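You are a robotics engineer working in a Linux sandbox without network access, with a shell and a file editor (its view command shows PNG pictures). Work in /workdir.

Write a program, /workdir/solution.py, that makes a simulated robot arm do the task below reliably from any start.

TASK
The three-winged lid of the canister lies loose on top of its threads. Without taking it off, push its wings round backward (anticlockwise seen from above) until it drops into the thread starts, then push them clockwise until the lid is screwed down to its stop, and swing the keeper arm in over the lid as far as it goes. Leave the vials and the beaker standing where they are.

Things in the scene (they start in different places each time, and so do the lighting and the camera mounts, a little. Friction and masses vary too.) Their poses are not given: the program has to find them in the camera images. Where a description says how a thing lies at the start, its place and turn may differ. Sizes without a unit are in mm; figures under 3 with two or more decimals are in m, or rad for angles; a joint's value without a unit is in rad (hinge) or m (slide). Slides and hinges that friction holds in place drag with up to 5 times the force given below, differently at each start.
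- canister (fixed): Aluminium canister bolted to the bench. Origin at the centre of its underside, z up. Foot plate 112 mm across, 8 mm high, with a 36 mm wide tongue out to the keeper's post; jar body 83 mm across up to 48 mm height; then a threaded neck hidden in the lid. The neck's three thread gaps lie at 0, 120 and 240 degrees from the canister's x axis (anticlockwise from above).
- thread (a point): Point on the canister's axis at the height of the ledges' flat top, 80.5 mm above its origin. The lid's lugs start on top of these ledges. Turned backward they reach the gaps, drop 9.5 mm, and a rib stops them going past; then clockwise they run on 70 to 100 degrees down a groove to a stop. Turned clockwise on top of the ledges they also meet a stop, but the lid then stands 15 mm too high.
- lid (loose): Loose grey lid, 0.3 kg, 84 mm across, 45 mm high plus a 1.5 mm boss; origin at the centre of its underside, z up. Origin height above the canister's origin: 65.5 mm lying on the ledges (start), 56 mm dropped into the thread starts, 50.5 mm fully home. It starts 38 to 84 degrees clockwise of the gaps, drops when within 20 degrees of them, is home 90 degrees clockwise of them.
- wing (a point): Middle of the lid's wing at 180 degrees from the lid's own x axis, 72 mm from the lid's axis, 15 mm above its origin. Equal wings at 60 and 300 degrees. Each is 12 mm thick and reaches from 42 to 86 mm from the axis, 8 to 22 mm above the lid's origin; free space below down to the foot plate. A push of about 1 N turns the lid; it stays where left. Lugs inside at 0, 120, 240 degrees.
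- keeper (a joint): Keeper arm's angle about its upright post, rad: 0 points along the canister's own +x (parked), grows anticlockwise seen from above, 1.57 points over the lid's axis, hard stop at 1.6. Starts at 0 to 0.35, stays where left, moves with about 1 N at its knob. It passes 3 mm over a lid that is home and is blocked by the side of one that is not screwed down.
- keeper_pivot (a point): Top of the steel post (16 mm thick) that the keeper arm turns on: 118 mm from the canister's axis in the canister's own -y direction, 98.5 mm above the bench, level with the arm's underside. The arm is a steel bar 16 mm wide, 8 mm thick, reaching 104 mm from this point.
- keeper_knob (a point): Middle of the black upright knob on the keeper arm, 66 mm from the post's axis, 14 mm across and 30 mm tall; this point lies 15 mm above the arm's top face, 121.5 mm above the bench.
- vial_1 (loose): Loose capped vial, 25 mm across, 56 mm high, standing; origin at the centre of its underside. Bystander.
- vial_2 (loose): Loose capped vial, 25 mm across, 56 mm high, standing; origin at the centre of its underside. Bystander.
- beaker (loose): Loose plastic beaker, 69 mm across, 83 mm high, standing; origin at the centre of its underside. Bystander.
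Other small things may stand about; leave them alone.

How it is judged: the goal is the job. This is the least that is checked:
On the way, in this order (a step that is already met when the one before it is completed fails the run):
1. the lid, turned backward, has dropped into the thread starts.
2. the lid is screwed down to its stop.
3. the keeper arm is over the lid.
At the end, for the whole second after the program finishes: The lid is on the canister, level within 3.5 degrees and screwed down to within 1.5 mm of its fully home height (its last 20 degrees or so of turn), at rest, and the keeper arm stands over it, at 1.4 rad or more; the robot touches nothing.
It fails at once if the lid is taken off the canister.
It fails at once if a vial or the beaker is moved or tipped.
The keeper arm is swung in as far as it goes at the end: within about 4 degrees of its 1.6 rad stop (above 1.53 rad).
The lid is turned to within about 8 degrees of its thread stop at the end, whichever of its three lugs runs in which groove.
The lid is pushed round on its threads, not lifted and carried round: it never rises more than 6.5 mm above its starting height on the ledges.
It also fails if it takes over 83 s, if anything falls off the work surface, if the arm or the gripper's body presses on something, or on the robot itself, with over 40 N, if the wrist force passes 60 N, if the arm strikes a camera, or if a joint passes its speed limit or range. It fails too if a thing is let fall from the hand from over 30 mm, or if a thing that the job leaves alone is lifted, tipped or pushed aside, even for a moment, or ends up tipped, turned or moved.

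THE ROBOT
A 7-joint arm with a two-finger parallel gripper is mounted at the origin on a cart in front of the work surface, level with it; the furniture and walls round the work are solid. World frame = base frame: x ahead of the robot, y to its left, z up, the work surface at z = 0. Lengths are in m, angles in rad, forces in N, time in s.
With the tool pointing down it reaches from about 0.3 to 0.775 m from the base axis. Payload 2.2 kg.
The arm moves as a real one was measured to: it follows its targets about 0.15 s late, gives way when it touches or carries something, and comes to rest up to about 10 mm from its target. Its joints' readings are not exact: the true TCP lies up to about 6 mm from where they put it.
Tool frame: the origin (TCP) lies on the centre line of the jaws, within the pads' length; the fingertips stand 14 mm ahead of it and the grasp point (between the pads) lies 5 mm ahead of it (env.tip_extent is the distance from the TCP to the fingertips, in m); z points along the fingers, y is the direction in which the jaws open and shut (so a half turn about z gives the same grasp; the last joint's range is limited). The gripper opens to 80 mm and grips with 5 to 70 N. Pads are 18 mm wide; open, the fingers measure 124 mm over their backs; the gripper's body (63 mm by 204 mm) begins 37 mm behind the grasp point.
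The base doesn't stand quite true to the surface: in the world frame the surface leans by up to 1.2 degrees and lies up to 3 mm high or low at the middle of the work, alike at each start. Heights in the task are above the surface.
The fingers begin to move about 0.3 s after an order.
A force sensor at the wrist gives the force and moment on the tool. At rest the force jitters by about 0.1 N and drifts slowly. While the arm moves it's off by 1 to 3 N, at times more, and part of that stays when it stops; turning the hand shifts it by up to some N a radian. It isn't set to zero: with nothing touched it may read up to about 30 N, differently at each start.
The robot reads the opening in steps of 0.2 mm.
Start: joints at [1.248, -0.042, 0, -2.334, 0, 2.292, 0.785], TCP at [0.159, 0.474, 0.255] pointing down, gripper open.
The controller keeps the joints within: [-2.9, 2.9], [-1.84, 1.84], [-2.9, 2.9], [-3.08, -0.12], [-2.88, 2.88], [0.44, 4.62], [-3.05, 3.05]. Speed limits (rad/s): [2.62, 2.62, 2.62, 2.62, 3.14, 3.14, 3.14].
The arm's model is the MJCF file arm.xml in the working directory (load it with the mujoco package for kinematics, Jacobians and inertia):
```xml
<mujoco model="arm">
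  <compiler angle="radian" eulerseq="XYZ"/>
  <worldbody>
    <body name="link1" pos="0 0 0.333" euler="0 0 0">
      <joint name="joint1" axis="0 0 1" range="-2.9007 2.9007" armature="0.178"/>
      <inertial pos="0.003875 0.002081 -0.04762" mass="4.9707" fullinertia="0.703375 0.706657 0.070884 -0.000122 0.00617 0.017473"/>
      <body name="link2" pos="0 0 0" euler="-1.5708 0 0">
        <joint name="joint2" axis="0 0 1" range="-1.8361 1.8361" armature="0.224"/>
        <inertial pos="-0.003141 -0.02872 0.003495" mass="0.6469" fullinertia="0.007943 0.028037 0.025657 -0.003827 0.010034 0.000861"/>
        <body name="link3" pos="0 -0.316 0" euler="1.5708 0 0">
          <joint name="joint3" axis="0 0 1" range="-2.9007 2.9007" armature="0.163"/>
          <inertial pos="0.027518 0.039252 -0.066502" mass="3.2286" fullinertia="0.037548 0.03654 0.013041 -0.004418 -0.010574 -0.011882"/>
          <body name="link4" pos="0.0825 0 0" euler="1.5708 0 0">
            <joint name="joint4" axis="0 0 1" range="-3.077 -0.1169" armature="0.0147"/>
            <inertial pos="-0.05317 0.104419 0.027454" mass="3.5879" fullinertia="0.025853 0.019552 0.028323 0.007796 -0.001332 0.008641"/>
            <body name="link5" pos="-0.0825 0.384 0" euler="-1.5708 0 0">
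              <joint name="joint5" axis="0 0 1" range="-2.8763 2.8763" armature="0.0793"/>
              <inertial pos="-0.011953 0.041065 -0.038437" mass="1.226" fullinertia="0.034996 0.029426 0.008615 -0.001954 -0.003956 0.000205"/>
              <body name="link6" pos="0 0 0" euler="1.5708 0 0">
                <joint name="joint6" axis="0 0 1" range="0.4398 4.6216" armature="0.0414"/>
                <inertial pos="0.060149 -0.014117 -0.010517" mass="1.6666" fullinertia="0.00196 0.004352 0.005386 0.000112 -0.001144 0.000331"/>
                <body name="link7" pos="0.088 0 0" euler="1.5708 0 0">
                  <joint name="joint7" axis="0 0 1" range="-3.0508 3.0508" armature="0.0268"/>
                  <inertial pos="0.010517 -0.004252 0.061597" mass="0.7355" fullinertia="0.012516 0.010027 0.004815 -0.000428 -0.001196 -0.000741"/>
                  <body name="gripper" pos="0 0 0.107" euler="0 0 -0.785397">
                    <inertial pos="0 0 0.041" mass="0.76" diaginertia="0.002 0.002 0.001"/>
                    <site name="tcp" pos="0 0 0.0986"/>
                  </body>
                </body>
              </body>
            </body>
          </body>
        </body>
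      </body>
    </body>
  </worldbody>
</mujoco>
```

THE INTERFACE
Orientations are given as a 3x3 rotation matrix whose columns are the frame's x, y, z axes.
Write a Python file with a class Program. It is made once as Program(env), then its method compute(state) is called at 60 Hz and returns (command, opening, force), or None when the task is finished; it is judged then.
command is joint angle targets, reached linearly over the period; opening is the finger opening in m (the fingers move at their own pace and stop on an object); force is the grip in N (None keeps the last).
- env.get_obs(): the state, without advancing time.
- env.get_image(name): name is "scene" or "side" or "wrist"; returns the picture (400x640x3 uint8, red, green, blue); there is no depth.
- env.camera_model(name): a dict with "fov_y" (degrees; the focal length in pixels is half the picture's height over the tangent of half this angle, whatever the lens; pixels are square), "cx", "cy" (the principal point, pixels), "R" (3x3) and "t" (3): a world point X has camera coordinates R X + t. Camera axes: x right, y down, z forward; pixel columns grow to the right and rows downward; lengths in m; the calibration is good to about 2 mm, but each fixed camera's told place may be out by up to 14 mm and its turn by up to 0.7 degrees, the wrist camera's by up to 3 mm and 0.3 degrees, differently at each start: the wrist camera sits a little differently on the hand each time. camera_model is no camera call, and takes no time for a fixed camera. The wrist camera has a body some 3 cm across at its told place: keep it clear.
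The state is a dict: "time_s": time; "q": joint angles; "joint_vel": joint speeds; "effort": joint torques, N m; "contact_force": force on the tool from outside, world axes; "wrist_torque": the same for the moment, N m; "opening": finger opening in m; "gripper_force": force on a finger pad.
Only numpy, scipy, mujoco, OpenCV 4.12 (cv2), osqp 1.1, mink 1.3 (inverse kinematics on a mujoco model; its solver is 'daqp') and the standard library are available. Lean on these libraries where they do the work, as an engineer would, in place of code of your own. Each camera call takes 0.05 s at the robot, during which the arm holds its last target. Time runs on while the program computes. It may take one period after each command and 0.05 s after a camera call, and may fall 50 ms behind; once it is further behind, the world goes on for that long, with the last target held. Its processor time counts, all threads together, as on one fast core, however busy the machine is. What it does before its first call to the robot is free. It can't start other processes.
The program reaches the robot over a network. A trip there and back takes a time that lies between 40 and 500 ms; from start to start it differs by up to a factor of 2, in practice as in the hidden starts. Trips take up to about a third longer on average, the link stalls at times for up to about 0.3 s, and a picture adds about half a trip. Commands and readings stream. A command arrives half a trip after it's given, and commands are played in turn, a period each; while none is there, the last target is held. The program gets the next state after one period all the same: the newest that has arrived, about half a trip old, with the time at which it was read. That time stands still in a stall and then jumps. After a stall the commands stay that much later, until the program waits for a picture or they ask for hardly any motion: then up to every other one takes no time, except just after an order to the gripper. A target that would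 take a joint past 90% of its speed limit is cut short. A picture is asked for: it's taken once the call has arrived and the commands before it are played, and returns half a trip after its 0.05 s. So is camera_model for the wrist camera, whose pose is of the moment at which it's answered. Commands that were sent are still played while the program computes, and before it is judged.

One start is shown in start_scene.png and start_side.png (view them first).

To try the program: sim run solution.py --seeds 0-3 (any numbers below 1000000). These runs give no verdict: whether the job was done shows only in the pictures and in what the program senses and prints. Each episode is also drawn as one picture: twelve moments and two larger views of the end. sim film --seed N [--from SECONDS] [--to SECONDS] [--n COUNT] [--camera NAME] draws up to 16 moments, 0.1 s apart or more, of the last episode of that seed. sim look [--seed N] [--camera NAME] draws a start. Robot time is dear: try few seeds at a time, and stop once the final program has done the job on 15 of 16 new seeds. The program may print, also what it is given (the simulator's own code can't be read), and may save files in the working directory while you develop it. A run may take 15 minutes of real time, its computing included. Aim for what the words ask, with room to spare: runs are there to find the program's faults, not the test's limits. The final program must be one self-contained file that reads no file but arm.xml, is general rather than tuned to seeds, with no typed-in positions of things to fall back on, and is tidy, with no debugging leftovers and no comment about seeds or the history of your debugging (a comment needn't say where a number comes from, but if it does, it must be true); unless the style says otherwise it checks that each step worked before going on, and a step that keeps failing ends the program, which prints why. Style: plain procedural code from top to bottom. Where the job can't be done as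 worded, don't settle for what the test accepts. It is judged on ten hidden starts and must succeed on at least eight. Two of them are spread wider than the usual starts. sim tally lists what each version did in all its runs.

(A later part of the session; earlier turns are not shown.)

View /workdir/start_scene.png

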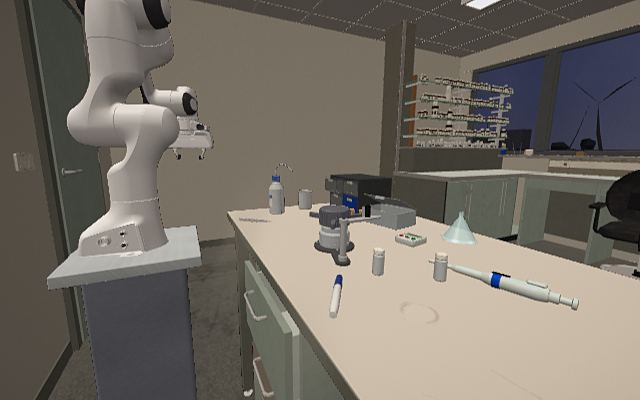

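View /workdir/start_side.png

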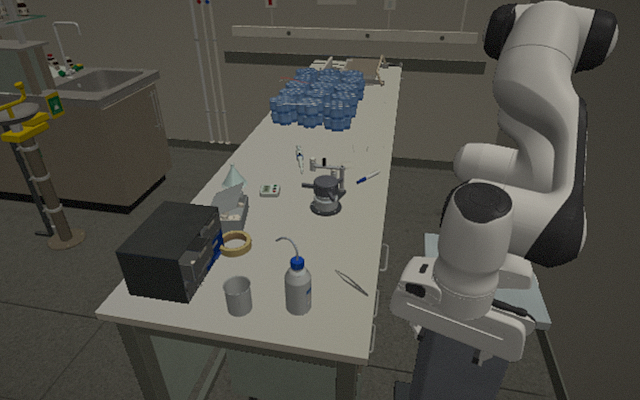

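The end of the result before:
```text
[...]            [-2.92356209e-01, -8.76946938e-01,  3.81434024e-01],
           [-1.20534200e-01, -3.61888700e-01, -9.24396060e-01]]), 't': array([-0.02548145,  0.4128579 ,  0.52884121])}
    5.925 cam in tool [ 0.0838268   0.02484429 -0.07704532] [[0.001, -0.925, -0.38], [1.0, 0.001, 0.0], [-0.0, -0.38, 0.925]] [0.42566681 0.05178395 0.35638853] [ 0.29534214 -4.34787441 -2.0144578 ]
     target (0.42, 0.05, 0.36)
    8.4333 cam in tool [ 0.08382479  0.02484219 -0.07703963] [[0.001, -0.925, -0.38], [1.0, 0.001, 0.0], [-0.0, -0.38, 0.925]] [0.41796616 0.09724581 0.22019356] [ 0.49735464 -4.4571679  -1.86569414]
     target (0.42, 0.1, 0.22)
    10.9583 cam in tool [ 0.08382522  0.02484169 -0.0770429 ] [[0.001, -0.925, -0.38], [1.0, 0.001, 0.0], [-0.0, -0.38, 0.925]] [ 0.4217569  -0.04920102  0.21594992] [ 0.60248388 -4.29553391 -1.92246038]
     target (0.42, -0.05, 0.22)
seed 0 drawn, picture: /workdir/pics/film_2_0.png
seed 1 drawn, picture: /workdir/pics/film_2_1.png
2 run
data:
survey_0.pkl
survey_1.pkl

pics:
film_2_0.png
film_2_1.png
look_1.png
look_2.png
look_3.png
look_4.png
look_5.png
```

```bash
cd /workdir; cat > dev/show.py <<'E'
import pickle,cv2,numpy as np,sys
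for k in sys.argv[1:]:
    L=pickle.load(open(f'data/survey_{k}.pkl','rb'))
    ims=[l[1] for l in L[3:7]]
    cv2.imwrite(f'pics/s{k}.png',np.vstack([np.hstack(ims[:2]),np.hstack(ims[2:])])[...,::-1])
E
python dev/show.py 0 1
```

View /workdir/pics/s0.png

View /workdir/pics/s1.png

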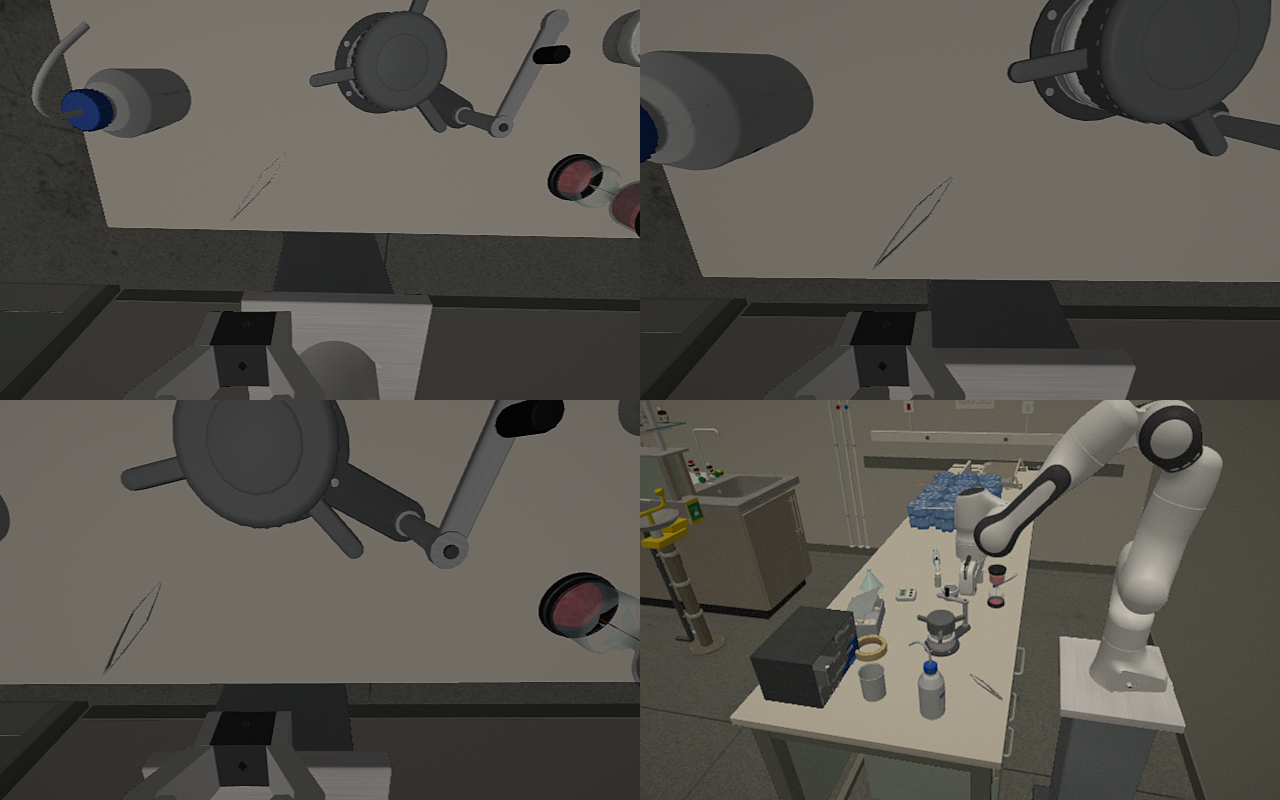

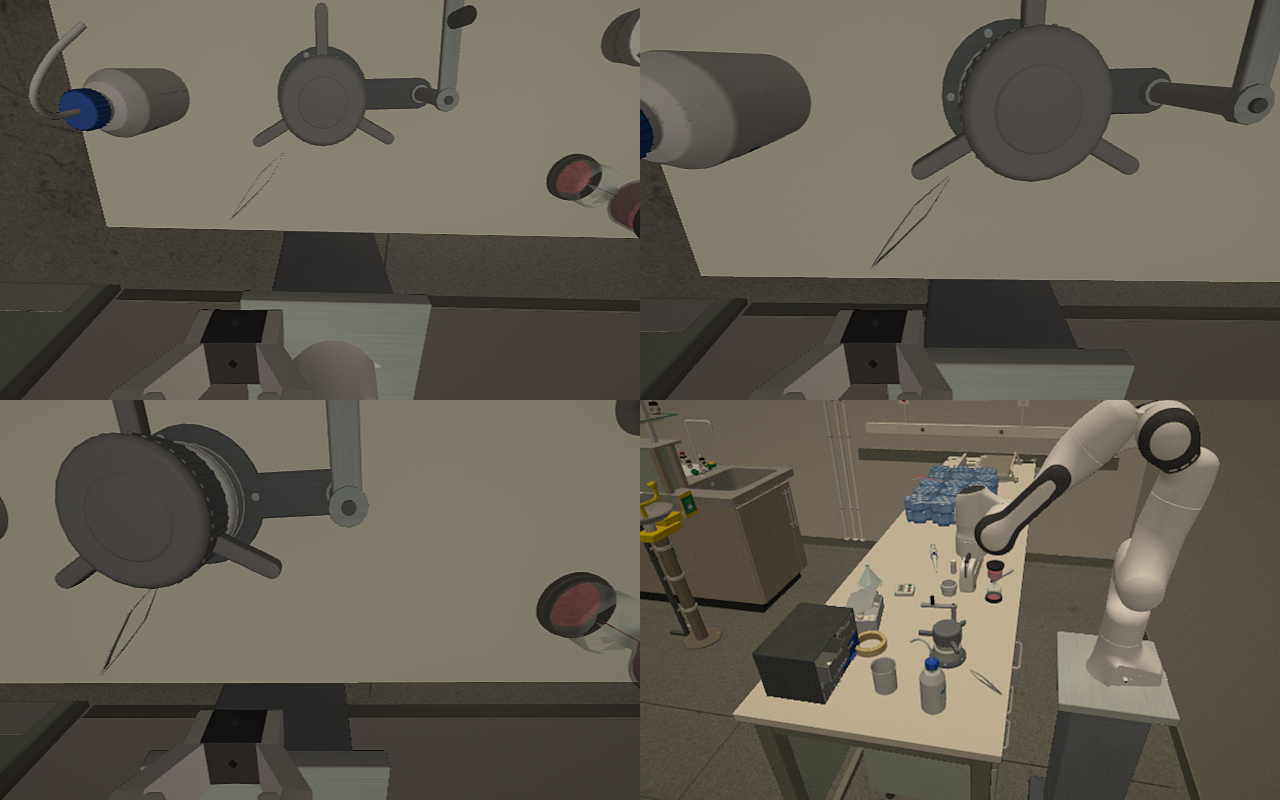

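```bash
cd /workdir; rm pics/look_*; for s in $(seq 2 21); do sim look --seed $s --camera side; done > /tmp/l; python - <<'E'
import cv2,numpy as np
fs=[l.split()[1] for l in open('/tmp/l')]
ims=[cv2.resize(cv2.imread(f)[110:330,180:420],None,fx=1.6,fy=1.6,interpolation=cv2.INTER_CUBIC) for f in fs]
cv2.imwrite('pics/m.png',np.vstack([np.hstack(ims[i:i+5]) for i in range(0,20,5)]))
E
```

View /workdir/pics/m.png

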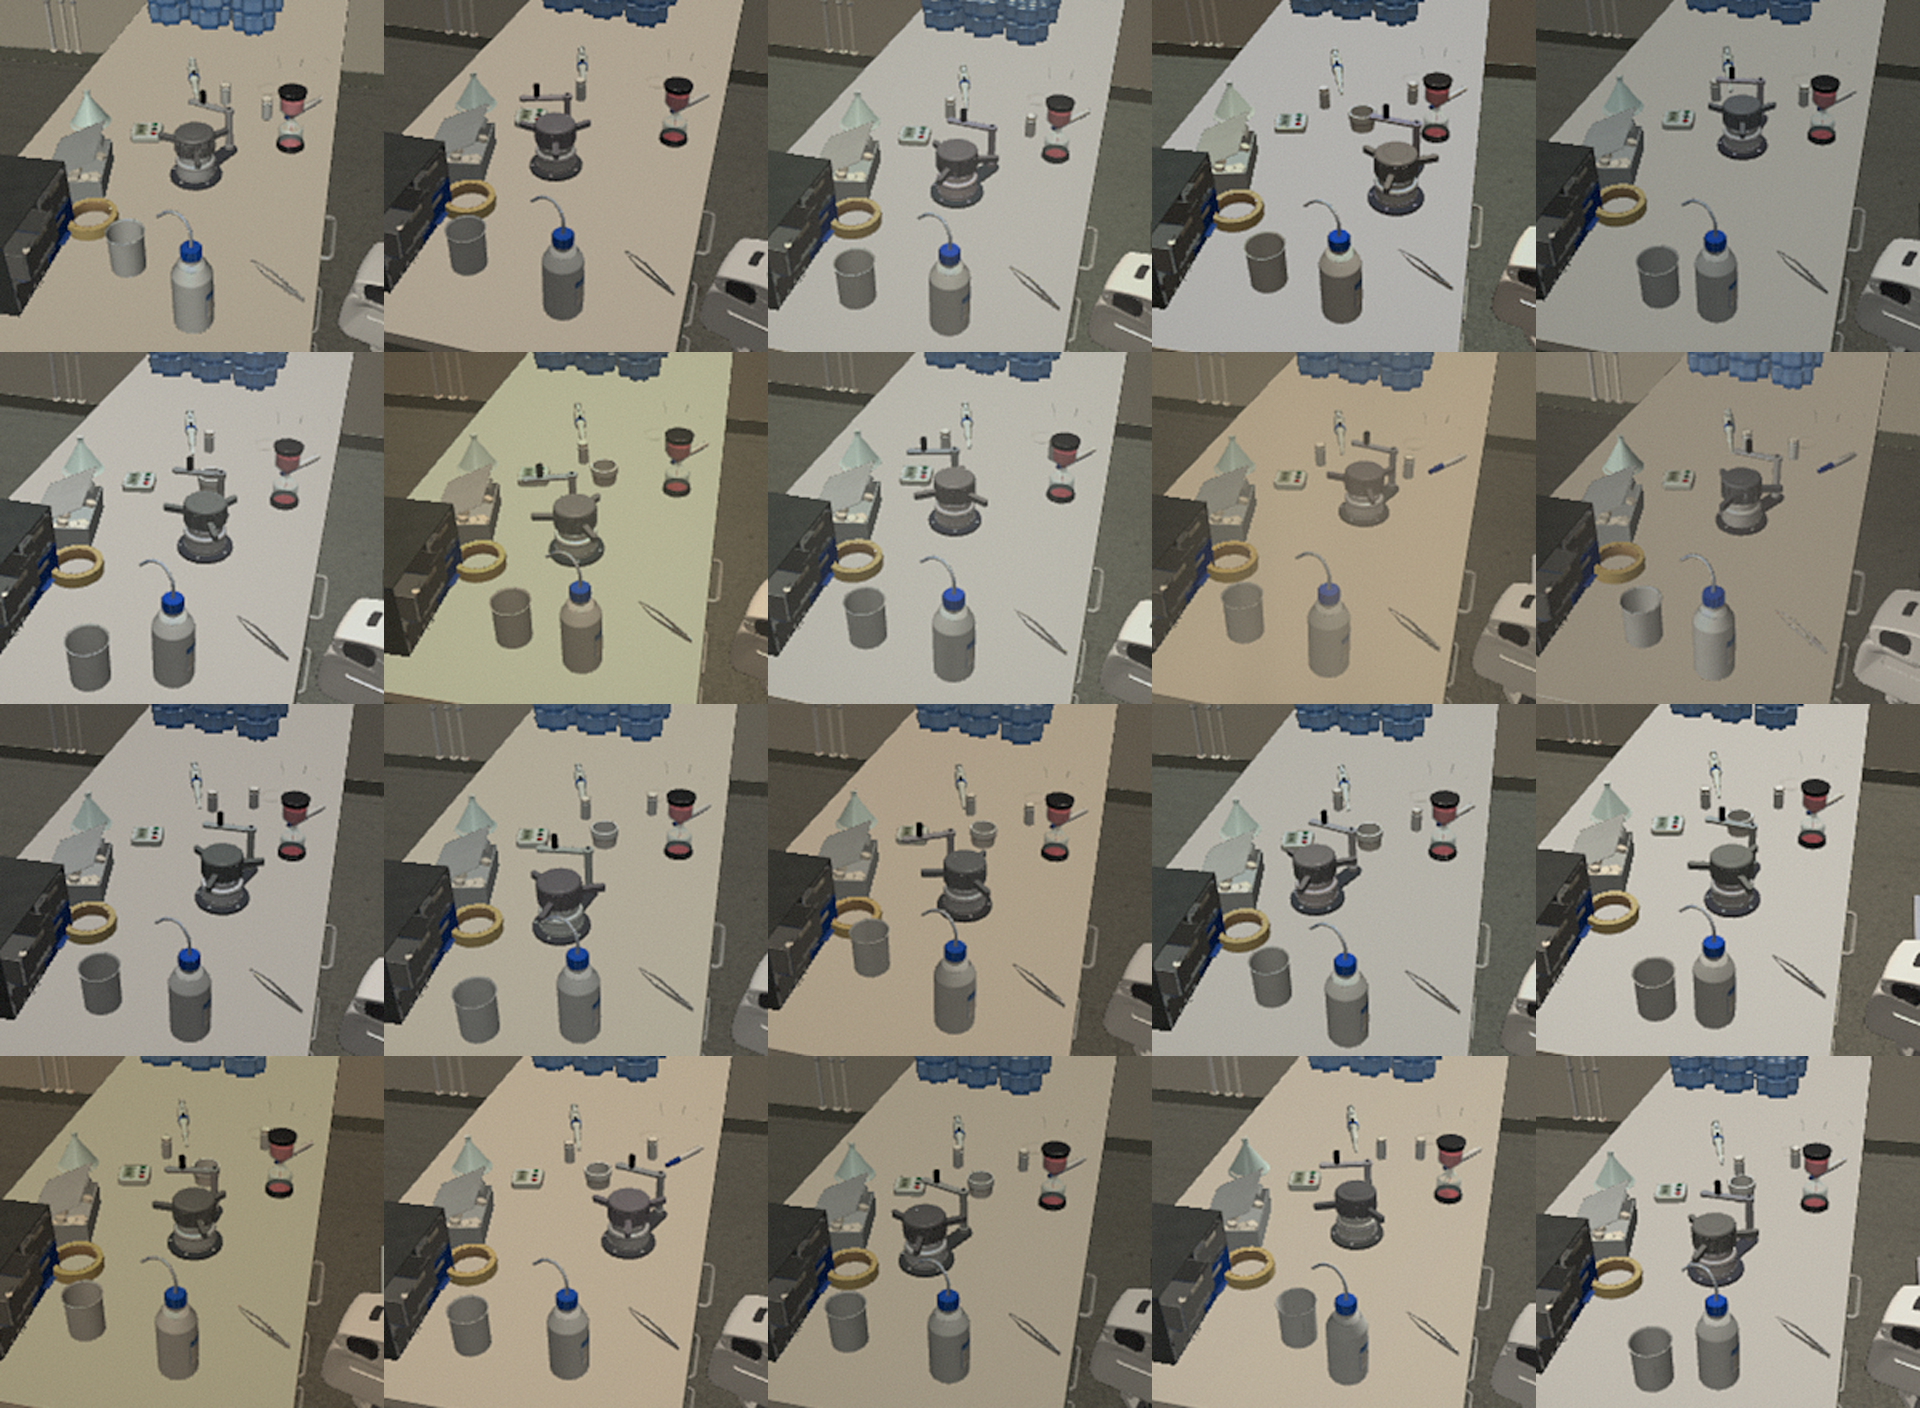

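```bash
cd /workdir; cat > dev/tri.py <<'E'
import pickle,cv2,numpy as np
L=pickle.load(open('data/survey_0.pkl','rb'))
def ray(l,u,v):
    c=l[2]; f=200/np.tan(np.radians(c['fov_y']/2)); R=c['R']
    d=R.T@np.array([(u-c['cx'])/f,(v-c['cy'])/f,1]); return -R.T@c['t'],d/np.linalg.norm(d)
def tri(*rs):
    A=sum(np.eye(3)-np.outer(d,d) for o,d in rs); b=sum((np.eye(3)-np.outer(d,d))@o for o,d in rs); return np.linalg.solve(A,b).round(3)
def pl(r,z): o,d=r; return (o+d*(z-o[2])/d[2]).round(3)
print([l[0] for l in L])
print('cap',tri(ray(L[3],80,112),ray(L[6],291,263)))
print('spout tip',tri(ray(L[3],86,25),ray(L[6],271,244)))
print('spout top',tri(ray(L[3],40,80),ray(L[6],282,243)))
print('hourglass base',pl(ray(L[3],575,178),0.005),'top',tri(ray(L[6],357,170),ray(L[7],307,193)))
print('lid',pl(ray(L[3],402,61),.11),pl(ray(L[5],256,38),.11))
# side views: foot centre relative to the bottle
for dx,dy in[(0,-148),(-5,-140),(7,-128),(56,-108),(26,-162),(25,-180),(-15,-101),(-28,-97),(60,-120),(33,-135)]:
    print(pl(ray(L[6],291+dx/1.6,309+dy/1.6),0))
print(pl(ray(L[6],291,309),0))
E
python dev/tri.py; python - <<'E'
import pickle,cv2,numpy as np
L=pickle.load(open('/workdir/data/survey_1.pkl','rb'))
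cv2.imwrite('/workdir/pics/z.png',np.vstack([cv2.resize(np.clip(L[i][1]*1.8,0,255).astype(np.uint8),None,fx=2,fy=2,interpolation=cv2.INTER_CUBIC) for i in (2,5)])[...,::-1])
from scipy.ndimage import map_coordinates as mc
for k,(a,b) in [(5,((5,284),(635,282))),(3,((53,5),(105,220))),(3,((112,227),(635,237)))]:
    g=L[k][1].astype(float).mean(2); a=np.array(a,float);b=np.array(b,float); t=np.linspace(0,1,200); d=(b-a)/np.linalg.norm(b-a); n=np.array([-d[1],d[0]]); s=np.arange(-5,5.1,.25)
    P=a+t[:,None,None]*(b-a)+s[None,:,None]*n; v=np.abs(np.gradient(mc(g,[P[...,1],P[...,0]],order=1),axis=1))**2; o=(v*s).sum(1)/v.sum(1)
    print(np.median(o.reshape(10,-1),1).round(2))
E
```

View /workdir/pics/z.png

```text
['scene', 'side', 'wrist', 'wrist', 'wrist', 'wrist', 'side', 'scene']
cap [0.471 0.231 0.148]
spout tip [0.533 0.194 0.167]
spout top [0.496 0.218 0.195]
hourglass base [ 0.373 -0.335  0.005] top [ 0.385 -0.293  0.142]
lid [ 0.518 -0.051  0.11 ] [ 0.518 -0.045  0.11 ]
[ 0.573 -0.157  0.   ]
[ 0.576 -0.126  0.   ]
[ 0.541 -0.092  0.   ]
[ 0.432 -0.049 -0.   ]
[ 0.531 -0.22   0.   ]
[ 0.55  -0.291  0.   ]
[0.561 0.001 0.   ]
[0.582 0.017 0.   ]
[ 0.431 -0.089  0.   ]
[ 0.495 -0.126  0.   ]
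[0.468 0.238 0.   ]
[-1.21 -1.2  -0.99 -0.77 -0.59 -0.48 -1.02 -0.96 -0.79 -0.58]
[ 3.23  2.71  2.51  2.18 -0.14  0.45  1.3   0.97  0.69  0.39]
[-0.43 -0.33 -0.24 -0.01  0.2   0.25  0.36  0.49  0.6   0.72]
```

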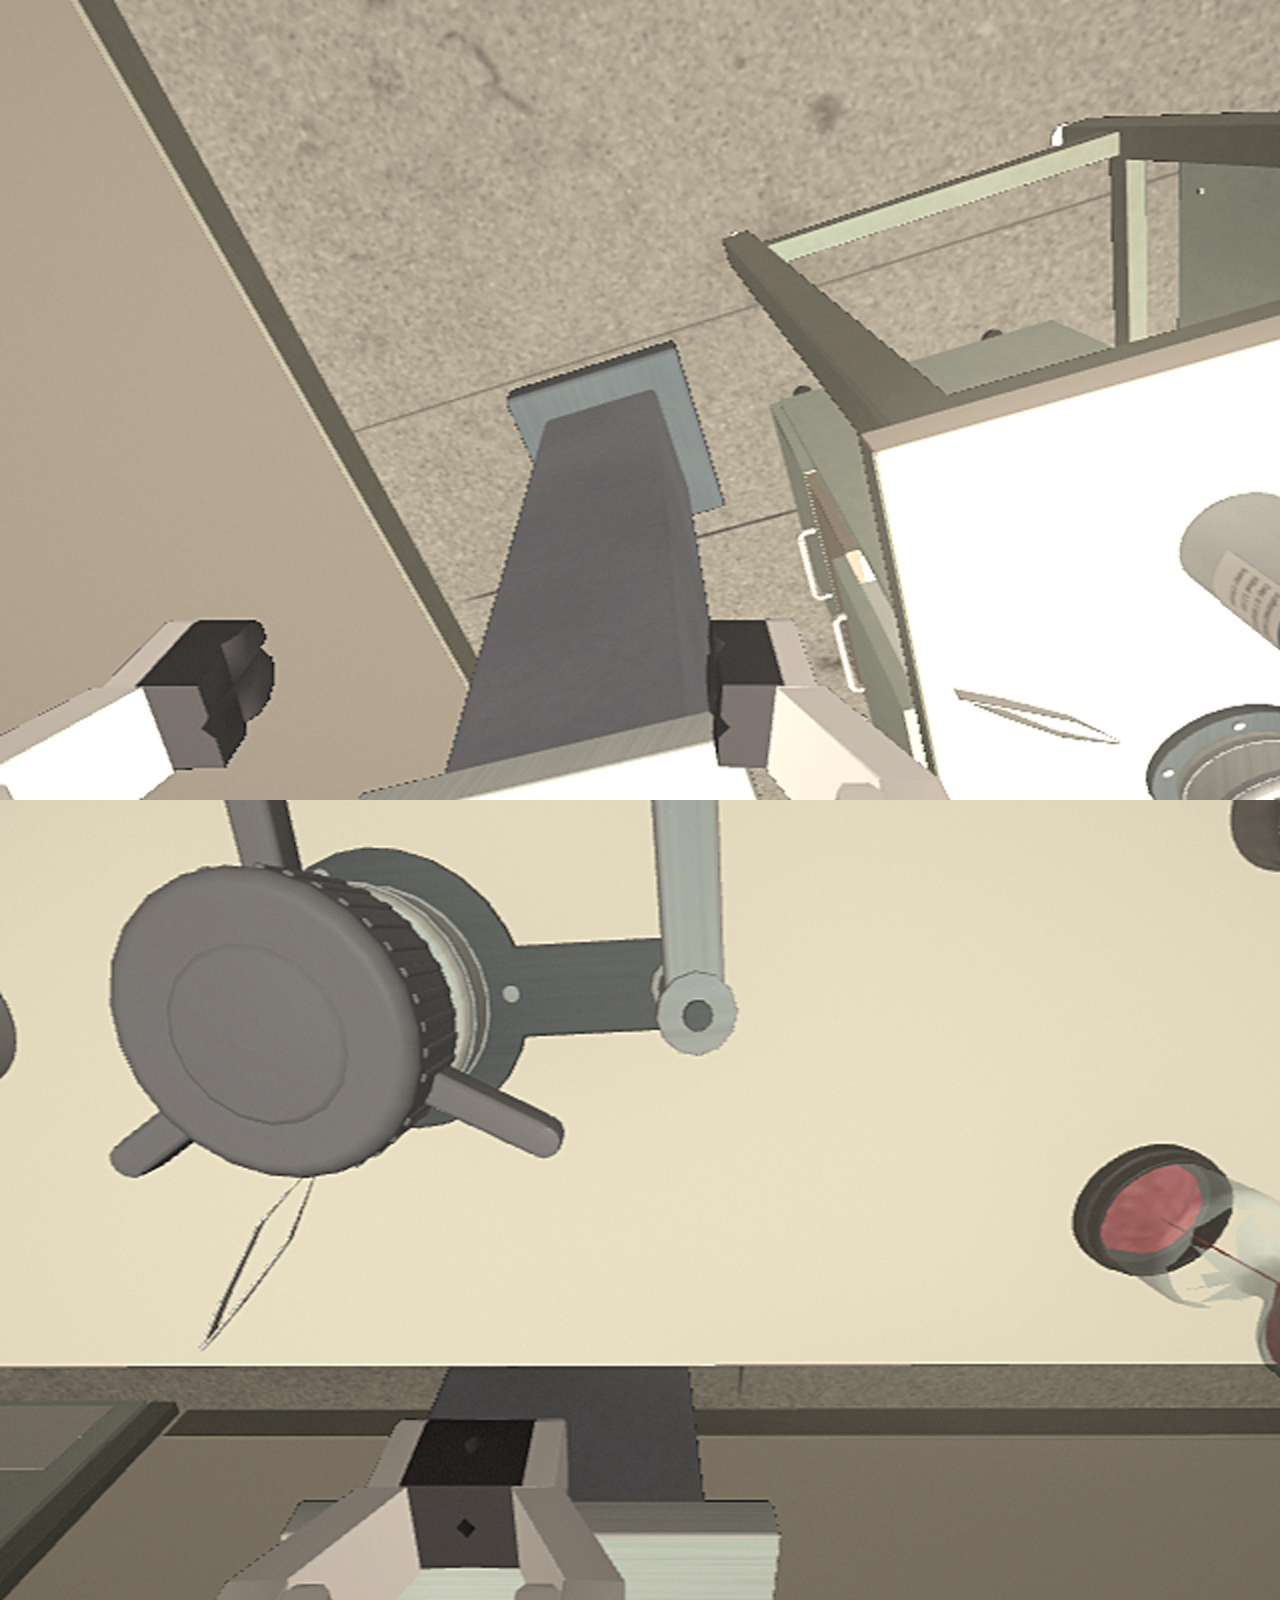

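```bash
cd /workdir; cat > dev/head.py <<'E'
"""Screw the winged lid down by pushing on a wing, then swing the keeper arm in over it.

The wrist camera finds the canister by fitting its outline to the edges in a picture.  The shut
fingers serve as a pusher that follows circular arcs.  Each push is checked with a new picture.

A pose is a dict: x, y, z place the canister's origin and yaw turns it; lid (the lid's turn from the
thread gaps), height (of the lid's origin) and keeper (the arm's angle) are in the canister's frame.
"""
import cv2
import mink
import mujoco
import numpy as np
from scipy.ndimage import map_coordinates, maximum_filter
from scipy.optimize import least_squares
from scipy.spatial.transform import Rotation

cv2.setNumThreads(1)
DEG = np.pi / 180
DT = 1 / 60

# The canister, its lid and its keeper.
LID_RADIUS = 0.042
LID_RIM = 0.041             # height above the lid's origin of the outline of its rounded top edge
LID_TOP = 0.0465
ON_LEDGES, DROPPED, HOME = 0.0655, 0.056, 0.0505
HOME_TURN = -90 * DEG
WING_HALF = 0.006
WING_TOP = 0.022
POST_OFFSET = 0.118
ARM_TOP = 0.1065
KNOB_REACH, KNOB_RADIUS, KNOB_TOP = 0.066, 0.007, 0.1365
KEEPER_STOP = 1.6

E
cat > dev/vision.py <<'E'

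# ---------------------------------------------------------------- outline model
# An outline is an array (n, 2, 3) of short line segments lying along an edge.

def heading(angle):
    return np.array([np.cos(angle), np.sin(angle), 0.0])


def arc(x, radius, z, count, half_angle=np.pi):
    angles = (np.arange(count)[:, None] + [0.45, 0.55]) * 2 * half_angle / count - half_angle
    return np.stack([x + radius * np.cos(angles), radius * np.sin(angles), np.full_like(angles, z)], -1)


def bar(start, end, half_width, z, count):
    x = np.linspace(start, end, count)[:, None] + [-0.0005, 0.0005]
    return np.concatenate([np.stack([x, np.full_like(x, y), np.full_like(x, z)], -1)
                           for y in (-half_width, half_width)])


def placed(outline, angle, origin):
    c, s = np.cos(angle), np.sin(angle)
    return outline @ np.array([[c, s, 0], [-s, c, 0], [0, 0, 1]]) + origin


RIM = arc(0, LID_RADIUS, LID_RIM, 48)
WING = np.concatenate([bar(0.052, 0.078, WING_HALF, 0.019, 8), arc(0.080, WING_HALF, 0.019, 4, 70 * DEG)])
WINGS = np.concatenate([placed(WING, angle * DEG, 0) for angle in (60, 180, 300)])
POST = np.concatenate([bar(0.068, 0.112, 0.018, 0.008, 8), arc(POST_OFFSET, 0.011, ARM_TOP, 16)])
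KEEPER = np.concatenate([bar(0.016, 0.094, 0.008, ARM_TOP - 0.002, 14), arc(KNOB_REACH, KNOB_RADIUS, KNOB_TOP, 8)])


def centre_of(pose):
    return np.array([pose["x"], pose["y"], pose["z"]])


def post_of(pose):
    return centre_of(pose) + POST_OFFSET * heading(pose["yaw"] - np.pi / 2)


def lid_outline(pose):
    return placed(np.concatenate([RIM, WINGS]), pose["yaw"] + pose["lid"], centre_of(pose) + [0, 0, pose["height"]])


def post_outline(pose):
    return placed(POST, pose["yaw"] - np.pi / 2, centre_of(pose))


def keeper_outline(pose):
    return placed(KEEPER, pose["yaw"] + pose["keeper"], post_of(pose))


def whole_outline(pose):
    return np.concatenate([lid_outline(pose), post_outline(pose), keeper_outline(pose)])


# ---------------------------------------------------------------- vision

def make_view(image, projection):
    """Edge maps of a picture: the colour gradient, and the edge direction as a doubled angle."""
    smooth = cv2.GaussianBlur(np.log(image.astype(np.float32) + 10), (0, 0), 0.8)
    gx, gy = (cv2.Sobel(smooth, cv2.CV_32F, dx, 1 - dx, scale=1 / 8) for dx in (1, 0))
    xx, yy, xy = (cv2.GaussianBlur((a * b).mean(2), (0, 0), 0.8) for a, b in ((gx, gx), (gy, gy), (gx, gy)))
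    direction = (xx - yy + 2j * xy) / (xx + yy + 0.02 ** 2)
    direction[[0, -1]] = direction[:, [0, -1]] = 0
    return {"projection": projection, "gradient": gx + 1j * gy, "direction": direction}


def project(view, outline):
    """Pixel positions and unit normals of an outline's segments, both as complex numbers."""
    p = outline @ view["projection"][:, :3].T + view["projection"][:, 3]
    ends = (p[..., 0] + 1j * p[..., 1]) / p[..., 2]
    along = ends[..., 1] - ends[..., 0]
    return ends.mean(-1), 1j * along / np.abs(along)


def support(view, outline):
    """How well the picture's edges agree with an outline, or with each of a stack: 1 at best."""
    pixel, normal = project(view, outline)
    rows, columns = view["direction"].shape
    seen = view["direction"][np.clip(np.rint(pixel.imag), 0, rows - 1).astype(int),
                             np.clip(np.rint(pixel.real), 0, columns - 1).astype(int)]
    return (seen * normal.conj() ** 2).real.mean(-1)


def scan(view, pose, key, values, outline_of):
    """The pose with one entry set to whichever of the values fits best."""
    trials = [{**pose, key: value} for value in values]
    return trials[np.argmax(support(view, np.array([outline_of(trial) for trial in trials])))]


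def refine(view, pose, keys):
    """Fit the named entries of a pose, by drawing the outline on to the nearest strong edges."""
    for reach in (4, 3, 2, 2):
        pixel, normal = project(view, whole_outline(pose))
        offsets = np.arange(-reach, reach + 0.1, 0.25)
        probes = pixel[:, None] + normal[:, None] * offsets
        gradient = np.array([map_coordinates(view["gradient"][..., c], [probes.imag, probes.real], order=1)
                             for c in range(3)])
        strength = np.linalg.norm((gradient * normal.conj()[:, None]).real, axis=0)
        best = np.argmax(strength * np.exp(-0.5 * (offsets / reach) ** 2), axis=1)
        edge = pixel + normal * offsets[best]
        weight = np.minimum(strength[np.arange(len(best)), best] / 0.06, 1)

        def misfit(values):
            moved, _ = project(view, whole_outline({**pose, **dict(zip(keys, values))}))
            return weight * ((moved - edge) * normal.conj()).real

        fit = least_squares(misfit, [pose[key] for key in keys], loss="soft_l1", f_scale=0.5,
                            x_scale="jac", max_nfev=6)
        pose = {**pose, **dict(zip(keys, fit.x))}
    return pose


def weakest_support(view, pose):
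    return min(support(view, part(pose)) for part in (lid_outline, post_outline, keeper_outline))


def find_canister(view, around, span):
    """The best pose within span of a point, for a lid that still lies on the ledges."""
    steps = np.arange(-span, span, 0.003)
    grid = np.stack(np.meshgrid(around[0] + steps, around[1] + steps, [ON_LEDGES]), -1)[:, :, 0]
    roundness = support(view, grid[:, :, None, None] + RIM[::3])
    peaks = roundness == maximum_filter(roundness, 5)
    poses = []
    for x, y, _ in grid[peaks][np.argsort(-roundness[peaks])[:6]]:
        pose = {"x": x, "y": y, "z": 0.0, "yaw": 0.0, "lid": 0.0, "height": ON_LEDGES, "keeper": 0.0}
        pose = scan(view, pose, "yaw", np.arange(-180, 180, 1.5) * DEG, post_outline)
        pose = scan(view, pose, "lid", np.arange(-120, 0, 1.5) * DEG, lid_outline)
        poses.append(scan(view, pose, "keeper", np.arange(-0.15, 0.55, 0.02), keeper_outline))
    pose = max(poses, key=lambda trial: support(view, whole_outline(trial)))
    return refine(view, pose, ["x", "y", "z", "yaw", "lid", "keeper"])


def track_canister(view, pose):
    """The pose of a canister that was found before, after its lid or its keeper was pushed."""
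    turns = np.arange(-102, 18, 1.5) * DEG
    poses = [scan(view, {**pose, "height": height}, "lid", turns, lid_outline) for height in (ON_LEDGES, DROPPED, HOME)]
    pose = max(poses, key=lambda trial: support(view, lid_outline(trial)))
    pose = scan(view, pose, "keeper", np.arange(-0.15, KEEPER_STOP + 0.1, 0.02), keeper_outline)
    return refine(view, pose, ["x", "y", "yaw", "lid", "height", "keeper"])

E
cat > dev/vt.py <<'E'
import pickle,time
exec(open('dev/head.py').read()+open('dev/vision.py').read())
def proj(c):
    f=200/np.tan(np.radians(c['fov_y']/2)); return np.array([[f,0,c['cx']],[0,f,c['cy']],[0,0,1]])@np.c_[c['R'],c['t']]
def draw(im,v,p,s=3):
    px,n=project(v,whole_outline(p)); o=cv2.resize(np.clip(im*(170/np.percentile(im,70)),0,255).astype(np.uint8),None,fx=s,fy=s,interpolation=cv2.INTER_CUBIC)
    for a in px: cv2.circle(o,(int((a.real+.5)*s),int((a.imag+.5)*s)),1,(255,0,0),-1)
    c=(px.real.min()+px.real.max())/2*s,(px.imag.min()+px.imag.max())/2*s
    return cv2.getRectSubPix(o,(300*s,240*s),c)
def fmt(p): return ' '.join('%s=%.1f'%(k,v/DEG if k in('yaw','lid','keeper') else v*1000) for k,v in p.items())
if __name__=='__main__':
  out=[]
  for k in (0,1):
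    L=pickle.load(open(f'data/survey_{k}.pkl','rb'))
    t=time.process_time(); v=make_view(L[3][1],proj(L[3][2])); p=find_canister(v,(.53,-.05),.2); print(fmt(p),[support(v,f(p)).round(2) for f in (lid_outline,post_outline,keeper_outline)],time.process_time()-t)
    out.append(draw(L[3][1],v,p))
  cv2.imwrite('pics/z.png',np.hstack(out)[...,::-1])
E
python dev/vt.py
```

View /workdir/pics/z.png

```text
x=516.1 y=-47.9 z=9.6 yaw=-28.3 lid=-50.1 height=65.5 keeper=12.0 [np.float64(0.6), np.float64(0.67), np.float64(0.69)] 0.25949464
x=481.5 y=21.3 z=6.8 yaw=1.6 lid=-59.9 height=65.5 keeper=3.5 [np.float64(0.81), np.float64(0.83), np.float64(0.65)] 0.20758207100000003
```

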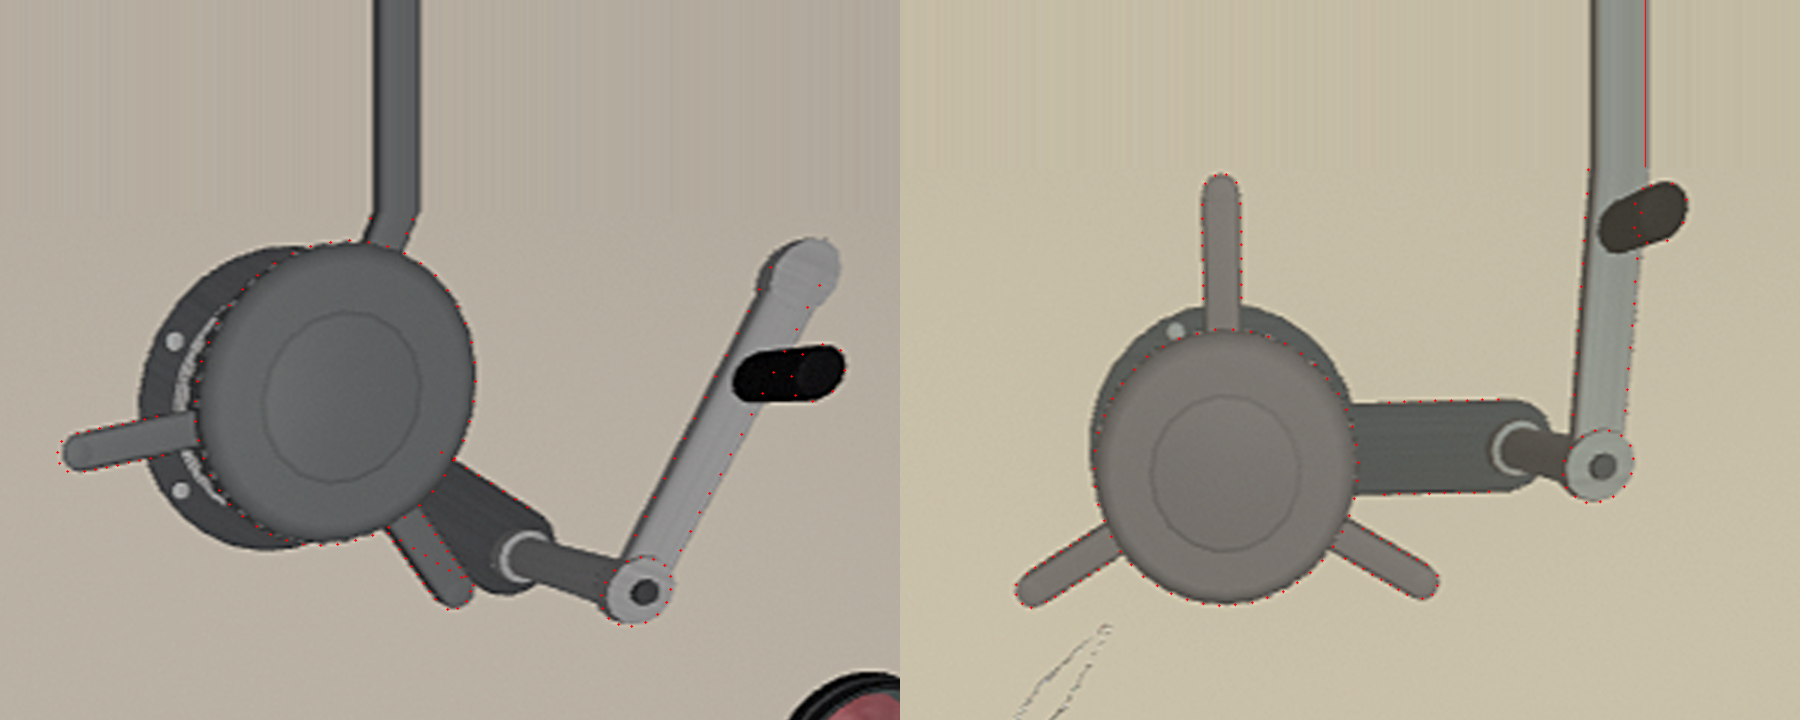

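```bash
cd /workdir; python - <<'E'
s=open('dev/vision.py').read()
s=s.replace('''def bar(start, end, half_width, z, count):
    x = np.linspace(start, end, count)[:, None] + [-0.0005, 0.0005]
    return np.concatenate([np.stack([x, np.full_like(x, y), np.full_like(x, z)], -1)
                           for y in (-half_width, half_width)])
''','''def line(start, end, y, z, count):
    x = np.linspace(start, end, count)[:, None] + [-0.0005, 0.0005]
    return np.stack([x, np.full_like(x, y), np.full_like(x, z)], -1)
''')
a=s.index('WING = np'); b=s.index('def centre_of')
s=s[:a]+'''WING = np.concatenate([line(0.052, 0.078, -WING_HALF, 0.019, 8), line(0.052, 0.078, WING_HALF, 0.019, 8),
                       arc(0.080, WING_HALF, 0.019, 4, 70 * DEG)])
WINGS = np.concatenate([placed(WING, angle * DEG, 0) for angle in (60, 180, 300)])
POST = np.concatenate([line(0.068, 0.112, -0.018, 0.008, 8), line(0.068, 0.112, 0.018, 0.008, 8),   # tongue
                       arc(POST_OFFSET, 0.011, ARM_TOP, 16)])                                       # hub
KEEPER = np.concatenate([line(0.016, 0.086, -0.008, ARM_TOP, 14), line(0.016, 0.086, 0.008, ARM_UNDERSIDE, 14),
                         arc(KNOB_REACH, KNOB_RADIUS, KNOB_TOP, 8)])


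'''+s[b:]
open('dev/vision.py','w').write(s)
s=open('dev/head.py').read()
s=s.replace("ARM_TOP = 0.1065","ARM_UNDERSIDE, ARM_TOP = 0.0985, 0.1065").replace("WING_TOP = 0.022\n","")
s=s.replace("import cv2\n","from collections import deque\nfrom types import SimpleNamespace\n\nimport cv2\n")
s+='''# The pusher, and where it works.
PUSHER_HALF_X, PUSHER_HALF_Y = 0.009, 0.014     # half sizes of the shut fingertips along the tool's axes
WING_PUSH_RADIUS = 0.068
TRAVEL_HEIGHT = 0.155       # fingertips pass over the knob
MID_REACH = np.array([0.54, 0.0, 0.0])
CAMERA_TILT = 15 * DEG
MIN_SUPPORT = 0.35
ATTEMPTS = 3

'''
open('dev/head.py','w').write(s)
E
cat > dev/motion.py <<'E'

# ---------------------------------------------------------------- motion
# Functions that move the arm are generators that yield one command a period.
# Positions are those of the fingertips.

def make_robot(env):
    model = mujoco.MjModel.from_xml_path("arm.xml")
    state = env.get_obs()
    robot = SimpleNamespace(env=env, state=state, sensed=mink.Configuration(model), planned=mink.Configuration(model),
                            task=mink.FrameTask("tcp", "site", position_cost=1.0, orientation_cost=0.3),
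                            posture=mink.PostureTask(model, cost=[0, 0, 0.02, 0, 0, 0, 0]),
                            limits=[mink.ConfigurationLimit(model, min_distance_from_limits=0.05)],
                            trim=np.zeros(3), trail=deque(maxlen=45), forces=deque(maxlen=6))
    robot.planned.update(np.array(state["q"]))
    robot.posture.set_target(np.zeros(7))
    robot.position, robot.rotation = tool_pose(robot)
    camera = env.camera_model("wrist")
    focal = 200 / np.tan(camera["fov_y"] * DEG / 2)
    robot.lens = np.array([[focal, 0, camera["cx"]], [0, focal, camera["cy"]], [0, 0, 1]])
    robot.camera_turn = np.array(camera["R"]) @ robot.rotation
    robot.camera_shift = np.array(camera["R"]) @ robot.position + camera["t"]
    return robot


def tool_pose(robot):
    """Position and rotation of the fingertips according to the joint readings."""
    robot.sensed.update(np.array(robot.state["q"]))
    frame = robot.sensed.get_transform_frame_to_world("tcp", "site")
    rotation = frame.rotation().as_matrix()
    return frame.translation() + robot.env.tip_extent * rotation[:, 2], rotation


def pointing_down(yaw, tilt=0.0):
    return Rotation.from_euler("ZYX", [yaw, -tilt, np.pi]).as_matrix()


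def felt_force(robot):
    return np.mean(robot.forces, axis=0)


def step(robot, position, rotation, gain=1.0):
    """Command one pose.  The arm's sag is trimmed out by integrating its distance from the recent path."""
    robot.position, robot.rotation = position, rotation
    robot.trail.append(position)
    errors = np.array(robot.trail) - tool_pose(robot)[0]
    error = errors[np.argmin(np.linalg.norm(errors, axis=1))]
    robot.trim = np.clip(robot.trim + gain * DT * np.clip(error, -0.008, 0.008), -0.015, 0.015)
    tcp = position + robot.trim - robot.env.tip_extent * rotation[:, 2]
    robot.task.set_target(mink.SE3.from_rotation_and_translation(mink.SO3.from_matrix(rotation), tcp))
    for _ in range(2):
        velocity = mink.solve_ik(robot.planned, [robot.task, robot.posture], DT, "daqp", 1e-6, limits=robot.limits)
        robot.planned.integrate_inplace(velocity, DT)
    yield robot.planned.q.copy(), 0.0, 20.0
    robot.forces.append(robot.state["contact_force"])


def hold(robot, seconds, gain=1.0):
    for _ in range(round(seconds / DT)):
        yield from step(robot, robot.position, robot.rotation, gain)


def settle(robot, tolerance=0.002, seconds=1.5):
    for _ in range(round(seconds / DT)):
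        if np.linalg.norm(tool_pose(robot)[0] - robot.position) < tolerance:
            return
        yield from step(robot, robot.position, robot.rotation)


def glide(robot, position, rotation, speed=0.2):
    """A smooth straight move, yielding as it goes; speed is the mean speed."""
    start, start_rotation = robot.position, robot.rotation
    turn = Rotation.from_matrix(rotation @ start_rotation.T).as_rotvec()
    count = round(max(np.linalg.norm(position - start) / speed, np.linalg.norm(turn) / 1.0, 0.5) / DT)
    for share in (1 - np.cos(np.linspace(0, np.pi, count))) / 2:
        yield from step(robot, start + share * (position - start),
                        Rotation.from_rotvec(share * turn).as_matrix() @ start_rotation, gain=0.3)


def raised(position, z):
    return np.array([position[0], position[1], z])


def lower_until_touch(robot, z, speed, force):
    """Go straight down to z.  Returns the fingertips' height if they meet something first, else None."""
    rest = felt_force(robot)
    for height in np.arange(robot.position[2], z, -speed * DT):
        yield from step(robot, raised(robot.position, height), robot.rotation, gain=0.0)
        if (felt_force(robot) - rest)[2] > force:
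            return tool_pose(robot)[0][2]
    return None


def push_round(robot, pose, pusher_at, radius, start, slow_from, end, force):
    """Lower the pusher at the start angle and take it along its arc, until the end angle or the given
    resisting force, then back off and rise.  pusher_at(angle) gives its position and rotation."""
    sense = np.sign(end - start)
    position, rotation = pusher_at(start)
    clear = pose["z"] + TRAVEL_HEIGHT
    yield from glide(robot, raised(position, clear), rotation)
    yield from settle(robot, 0.003)
    yield from glide(robot, position, rotation, 0.07)
    yield from settle(robot)
    rest = felt_force(robot)
    angle, speed = start, 0.0
    while sense * (end - angle) > 0:
        wanted = 0.035 if sense * (slow_from - angle) > 0 else 0.012
        speed += np.clip(wanted - speed, -0.1 * DT, 0.1 * DT)
        angle += sense * speed * DT / radius
        yield from step(robot, *pusher_at(angle))
        forward = pusher_at(angle + sense * 0.001 / radius)[0] - robot.position
        if (rest - felt_force(robot)) @ forward / np.linalg.norm(forward) > force:
            break
    else:
        yield from hold(robot, 0.5, gain=0.0)
    position, rotation = pusher_at(angle - sense * 0.025 / radius)
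    yield from glide(robot, position, rotation, 0.05)
    yield from glide(robot, raised(position, clear), rotation, 0.12)


def look(robot, point, distance):
    """Take a picture from straight above a point."""
    rotation = pointing_down(0.0, CAMERA_TILT)
    camera_offset = -rotation @ robot.camera_turn.T @ robot.camera_shift
    yield from glide(robot, point + [0, 0, distance] - camera_offset, rotation, 0.25)
    yield from hold(robot, 0.5, gain=0.0)
    image = robot.env.get_image("wrist")
    yield from hold(robot, 2 * DT, gain=0.0)
    position, rotation = tool_pose(robot)
    turn = robot.camera_turn @ rotation.T
    return make_view(image, robot.lens @ np.column_stack([turn, robot.camera_shift - turn @ position]))


# ---------------------------------------------------------------- the job

def describe(pose):
    return (f"lid at {pose['lid'] / DEG:.1f} deg and {pose['height'] * 1000:.1f} mm, "
            f"keeper at {pose['keeper']:.3f} rad")


def locate(robot):
    """Search the bench from high up, then measure from close by.  None if the canister isn't found."""
    for side in (0.0, -0.15, 0.15):
        middle = MID_REACH + [0, side, 0]
        view = yield from look(robot, middle, 0.50)
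        pose = find_canister(view, middle, 0.24)
        if weakest_support(view, pose) < MIN_SUPPORT / 2:
            continue
        view = yield from look(robot, raised(centre_of(pose), 0.0), CLOSE_VIEW)
        pose = find_canister(view, centre_of(pose), 0.03)
        if weakest_support(view, pose) > MIN_SUPPORT:
            return pose
    return None


def inspect(robot, pose):
    view = yield from look(robot, raised(centre_of(pose), 0.0), CLOSE_VIEW)
    return track_canister(view, pose)


def touch_lid(robot, pose):
    """The canister's base height in the arm's own reckoning, from a light touch on the lid's middle."""
    top = centre_of(pose) + [0, 0, ON_LEDGES + LID_TOP]
    yield from glide(robot, top + [0, 0, 0.012], pointing_down(-60 * DEG), 0.12)
    yield from settle(robot)
    yield from hold(robot, 0.2)
    z = yield from lower_until_touch(robot, top[2] - 0.025, 0.010, 3.0)
    yield from glide(robot, top + [0, 0, 0.02], robot.rotation)
    return None if z is None else z - ON_LEDGES - LID_TOP


def turn_lid(robot, pose, goal, z, force):
    """Push the wing farthest from the post until the lid's turn is goal, or a stop is felt."""
    def pusher_at(angle):
        # The hand turns half as far as the wing: its long body keeps close in and clear of the post,
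        # and the camera stays over the lid.
        return (centre_of(pose) + WING_PUSH_RADIUS * heading(angle) + [0, 0, z],
                pointing_down(max(angle / 2 - 135 * DEG, -105 * DEG)))

    sense = np.sign(goal - pose["lid"])
    wing = pose["yaw"] + np.pi - sense * (WING_HALF + PUSHER_HALF_Y) / WING_PUSH_RADIUS
    slow_from = goal - 3 * DEG if sense > 0 else HOME_TURN + 5 * DEG
    yield from push_round(robot, pose, pusher_at, WING_PUSH_RADIUS, wing + pose["lid"] - sense * 0.013 / WING_PUSH_RADIUS,
                          wing + slow_from, wing + goal, force)


def swing_keeper(robot, pose, force):
    """Push the knob with the flat side of the shut fingers until the keeper's stop is felt."""
    def pusher_at(angle):
        return (post_of(pose) + KNOB_REACH * heading(angle) + [0, 0, ARM_TOP + 0.010],
                pointing_down(max(angle - np.pi / 2, -125 * DEG)))

    knob = pose["yaw"] - (KNOB_RADIUS + PUSHER_HALF_X) / KNOB_REACH
    yield from push_round(robot, pose, pusher_at, KNOB_REACH, knob + pose["keeper"] - 0.013 / KNOB_REACH,
                          knob + KEEPER_STOP - 0.05, knob + KEEPER_STOP + 0.3, force)


def job(robot):
    pose = yield from locate(robot)
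    if pose is None:
        print("Giving up: the canister was not found.")
        return
    print("Found the canister:", describe(pose))
    z = yield from touch_lid(robot, pose)
    if z is None:
        print("Giving up: the lid was not felt where it was seen.")
        return
    print('touch', z, 'seen', pose['z'])
    lift = z - pose["z"]
    felt = lambda p: {**p, "z": p["z"] + lift}

    for attempt in range(ATTEMPTS):
        yield from turn_lid(robot, felt(pose), (-4 + 5 * attempt) * DEG, 0.072, 8.0)
        pose = yield from inspect(robot, pose)
        print("Turned backward:", describe(pose))
        if pose["height"] < (ON_LEDGES + DROPPED) / 2:
            break
    else:
        print("Giving up: the lid does not drop into the thread starts.")
        return

    for attempt in range(ATTEMPTS):
        yield from turn_lid(robot, felt(pose), HOME_TURN - 16 * DEG, 0.062, 7.0 + 3 * attempt)
        pose = yield from inspect(robot, pose)
        print("Turned clockwise:", describe(pose))
        if pose["lid"] < HOME_TURN + 4 * DEG and pose["height"] < DROPPED:
            break
    else:
        print("Giving up: the lid does not go down to its stop.")
        return

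    for attempt in range(ATTEMPTS):
        yield from swing_keeper(robot, felt(pose), 11.0 + 3 * attempt)
        pose = yield from inspect(robot, pose)
        print("Swung the keeper:", describe(pose))
        if pose["keeper"] > KEEPER_STOP - 0.04:
            break
    else:
        print("Giving up: the keeper does not reach its stop.")
        return
    print("Done.")


class Program:
    def __init__(self, env):
        self.robot = make_robot(env)
        self.commands = job(self.robot)

    def compute(self, state):
        self.robot.state = state
        return next(self.commands, None)
E
sed -i 's/^CAMERA_TILT = 15 \* DEG/CAMERA_TILT = 15 * DEG\nCLOSE_VIEW = 0.35           # height of the camera for measuring/' dev/head.py
cat > dev/wrap.py <<'E'


import pickle, os, sys
_P = Program; _mv = make_view; _LOG = {'ticks': [], 'views': [], 'poses': []}
def make_view(image, projection):
    _LOG['views'].append((image, projection)); return _mv(image, projection)
_rf = refine
def refine(view, pose, *a, **k):
    p = _rf(view, pose, *a, **k); _LOG['poses'].append((len(_LOG['views']) - 1, p))
    print('  t=%.1f' % _LOG['ticks'][-1][0], ' '.join('%s=%.1f' % (k, v / DEG if k in ('yaw', 'lid', 'keeper') else v * 1000) for k, v in p.items()),
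          [float(support(view, f(p)).round(2)) for f in (lid_outline, post_outline, keeper_outline)])
    return p
class Program(_P):
    def compute(self, state):
        out = _P.compute(self, state); r = self.robot
        if out is not None:
            g = self.commands; names = []
            while g is not None: names.append(g.gi_code.co_name); g = g.gi_yieldfrom
            _LOG['ticks'].append((state['time_s'], state['q'], out[0], r.position, r.trim, state['contact_force'], tool_pose(r)[0], '/'.join(names[1:-1]), state['effort']))
        if out is None or (state['time_s'] > 81 and not _LOG.get('saved')):
            _LOG['saved'] = 1
            n = len([f for f in os.listdir('data') if f.startswith('run')])
            while True:
                try: f = open('data/run_%d.pkl' % n, 'xb'); break
                except FileExistsError: n += 1
            pickle.dump(_LOG, f); f.close(); print('log', n)
        return out
E
cat > dev/build.sh <<'E'
cd /workdir; cat dev/head.py dev/vision.py dev/motion.py > solution.py; cat solution.py dev/wrap.py > dev/logged.py
E
sh dev/build.sh; python - <<'E'
exec(open('solution.py').read())
print(pointing_down(0,15*DEG).round(2))
E
```

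```text
[[ 0.97 -0.    0.26]
 [-0.   -1.   -0.  ]
 [ 0.26  0.   -0.97]]
```

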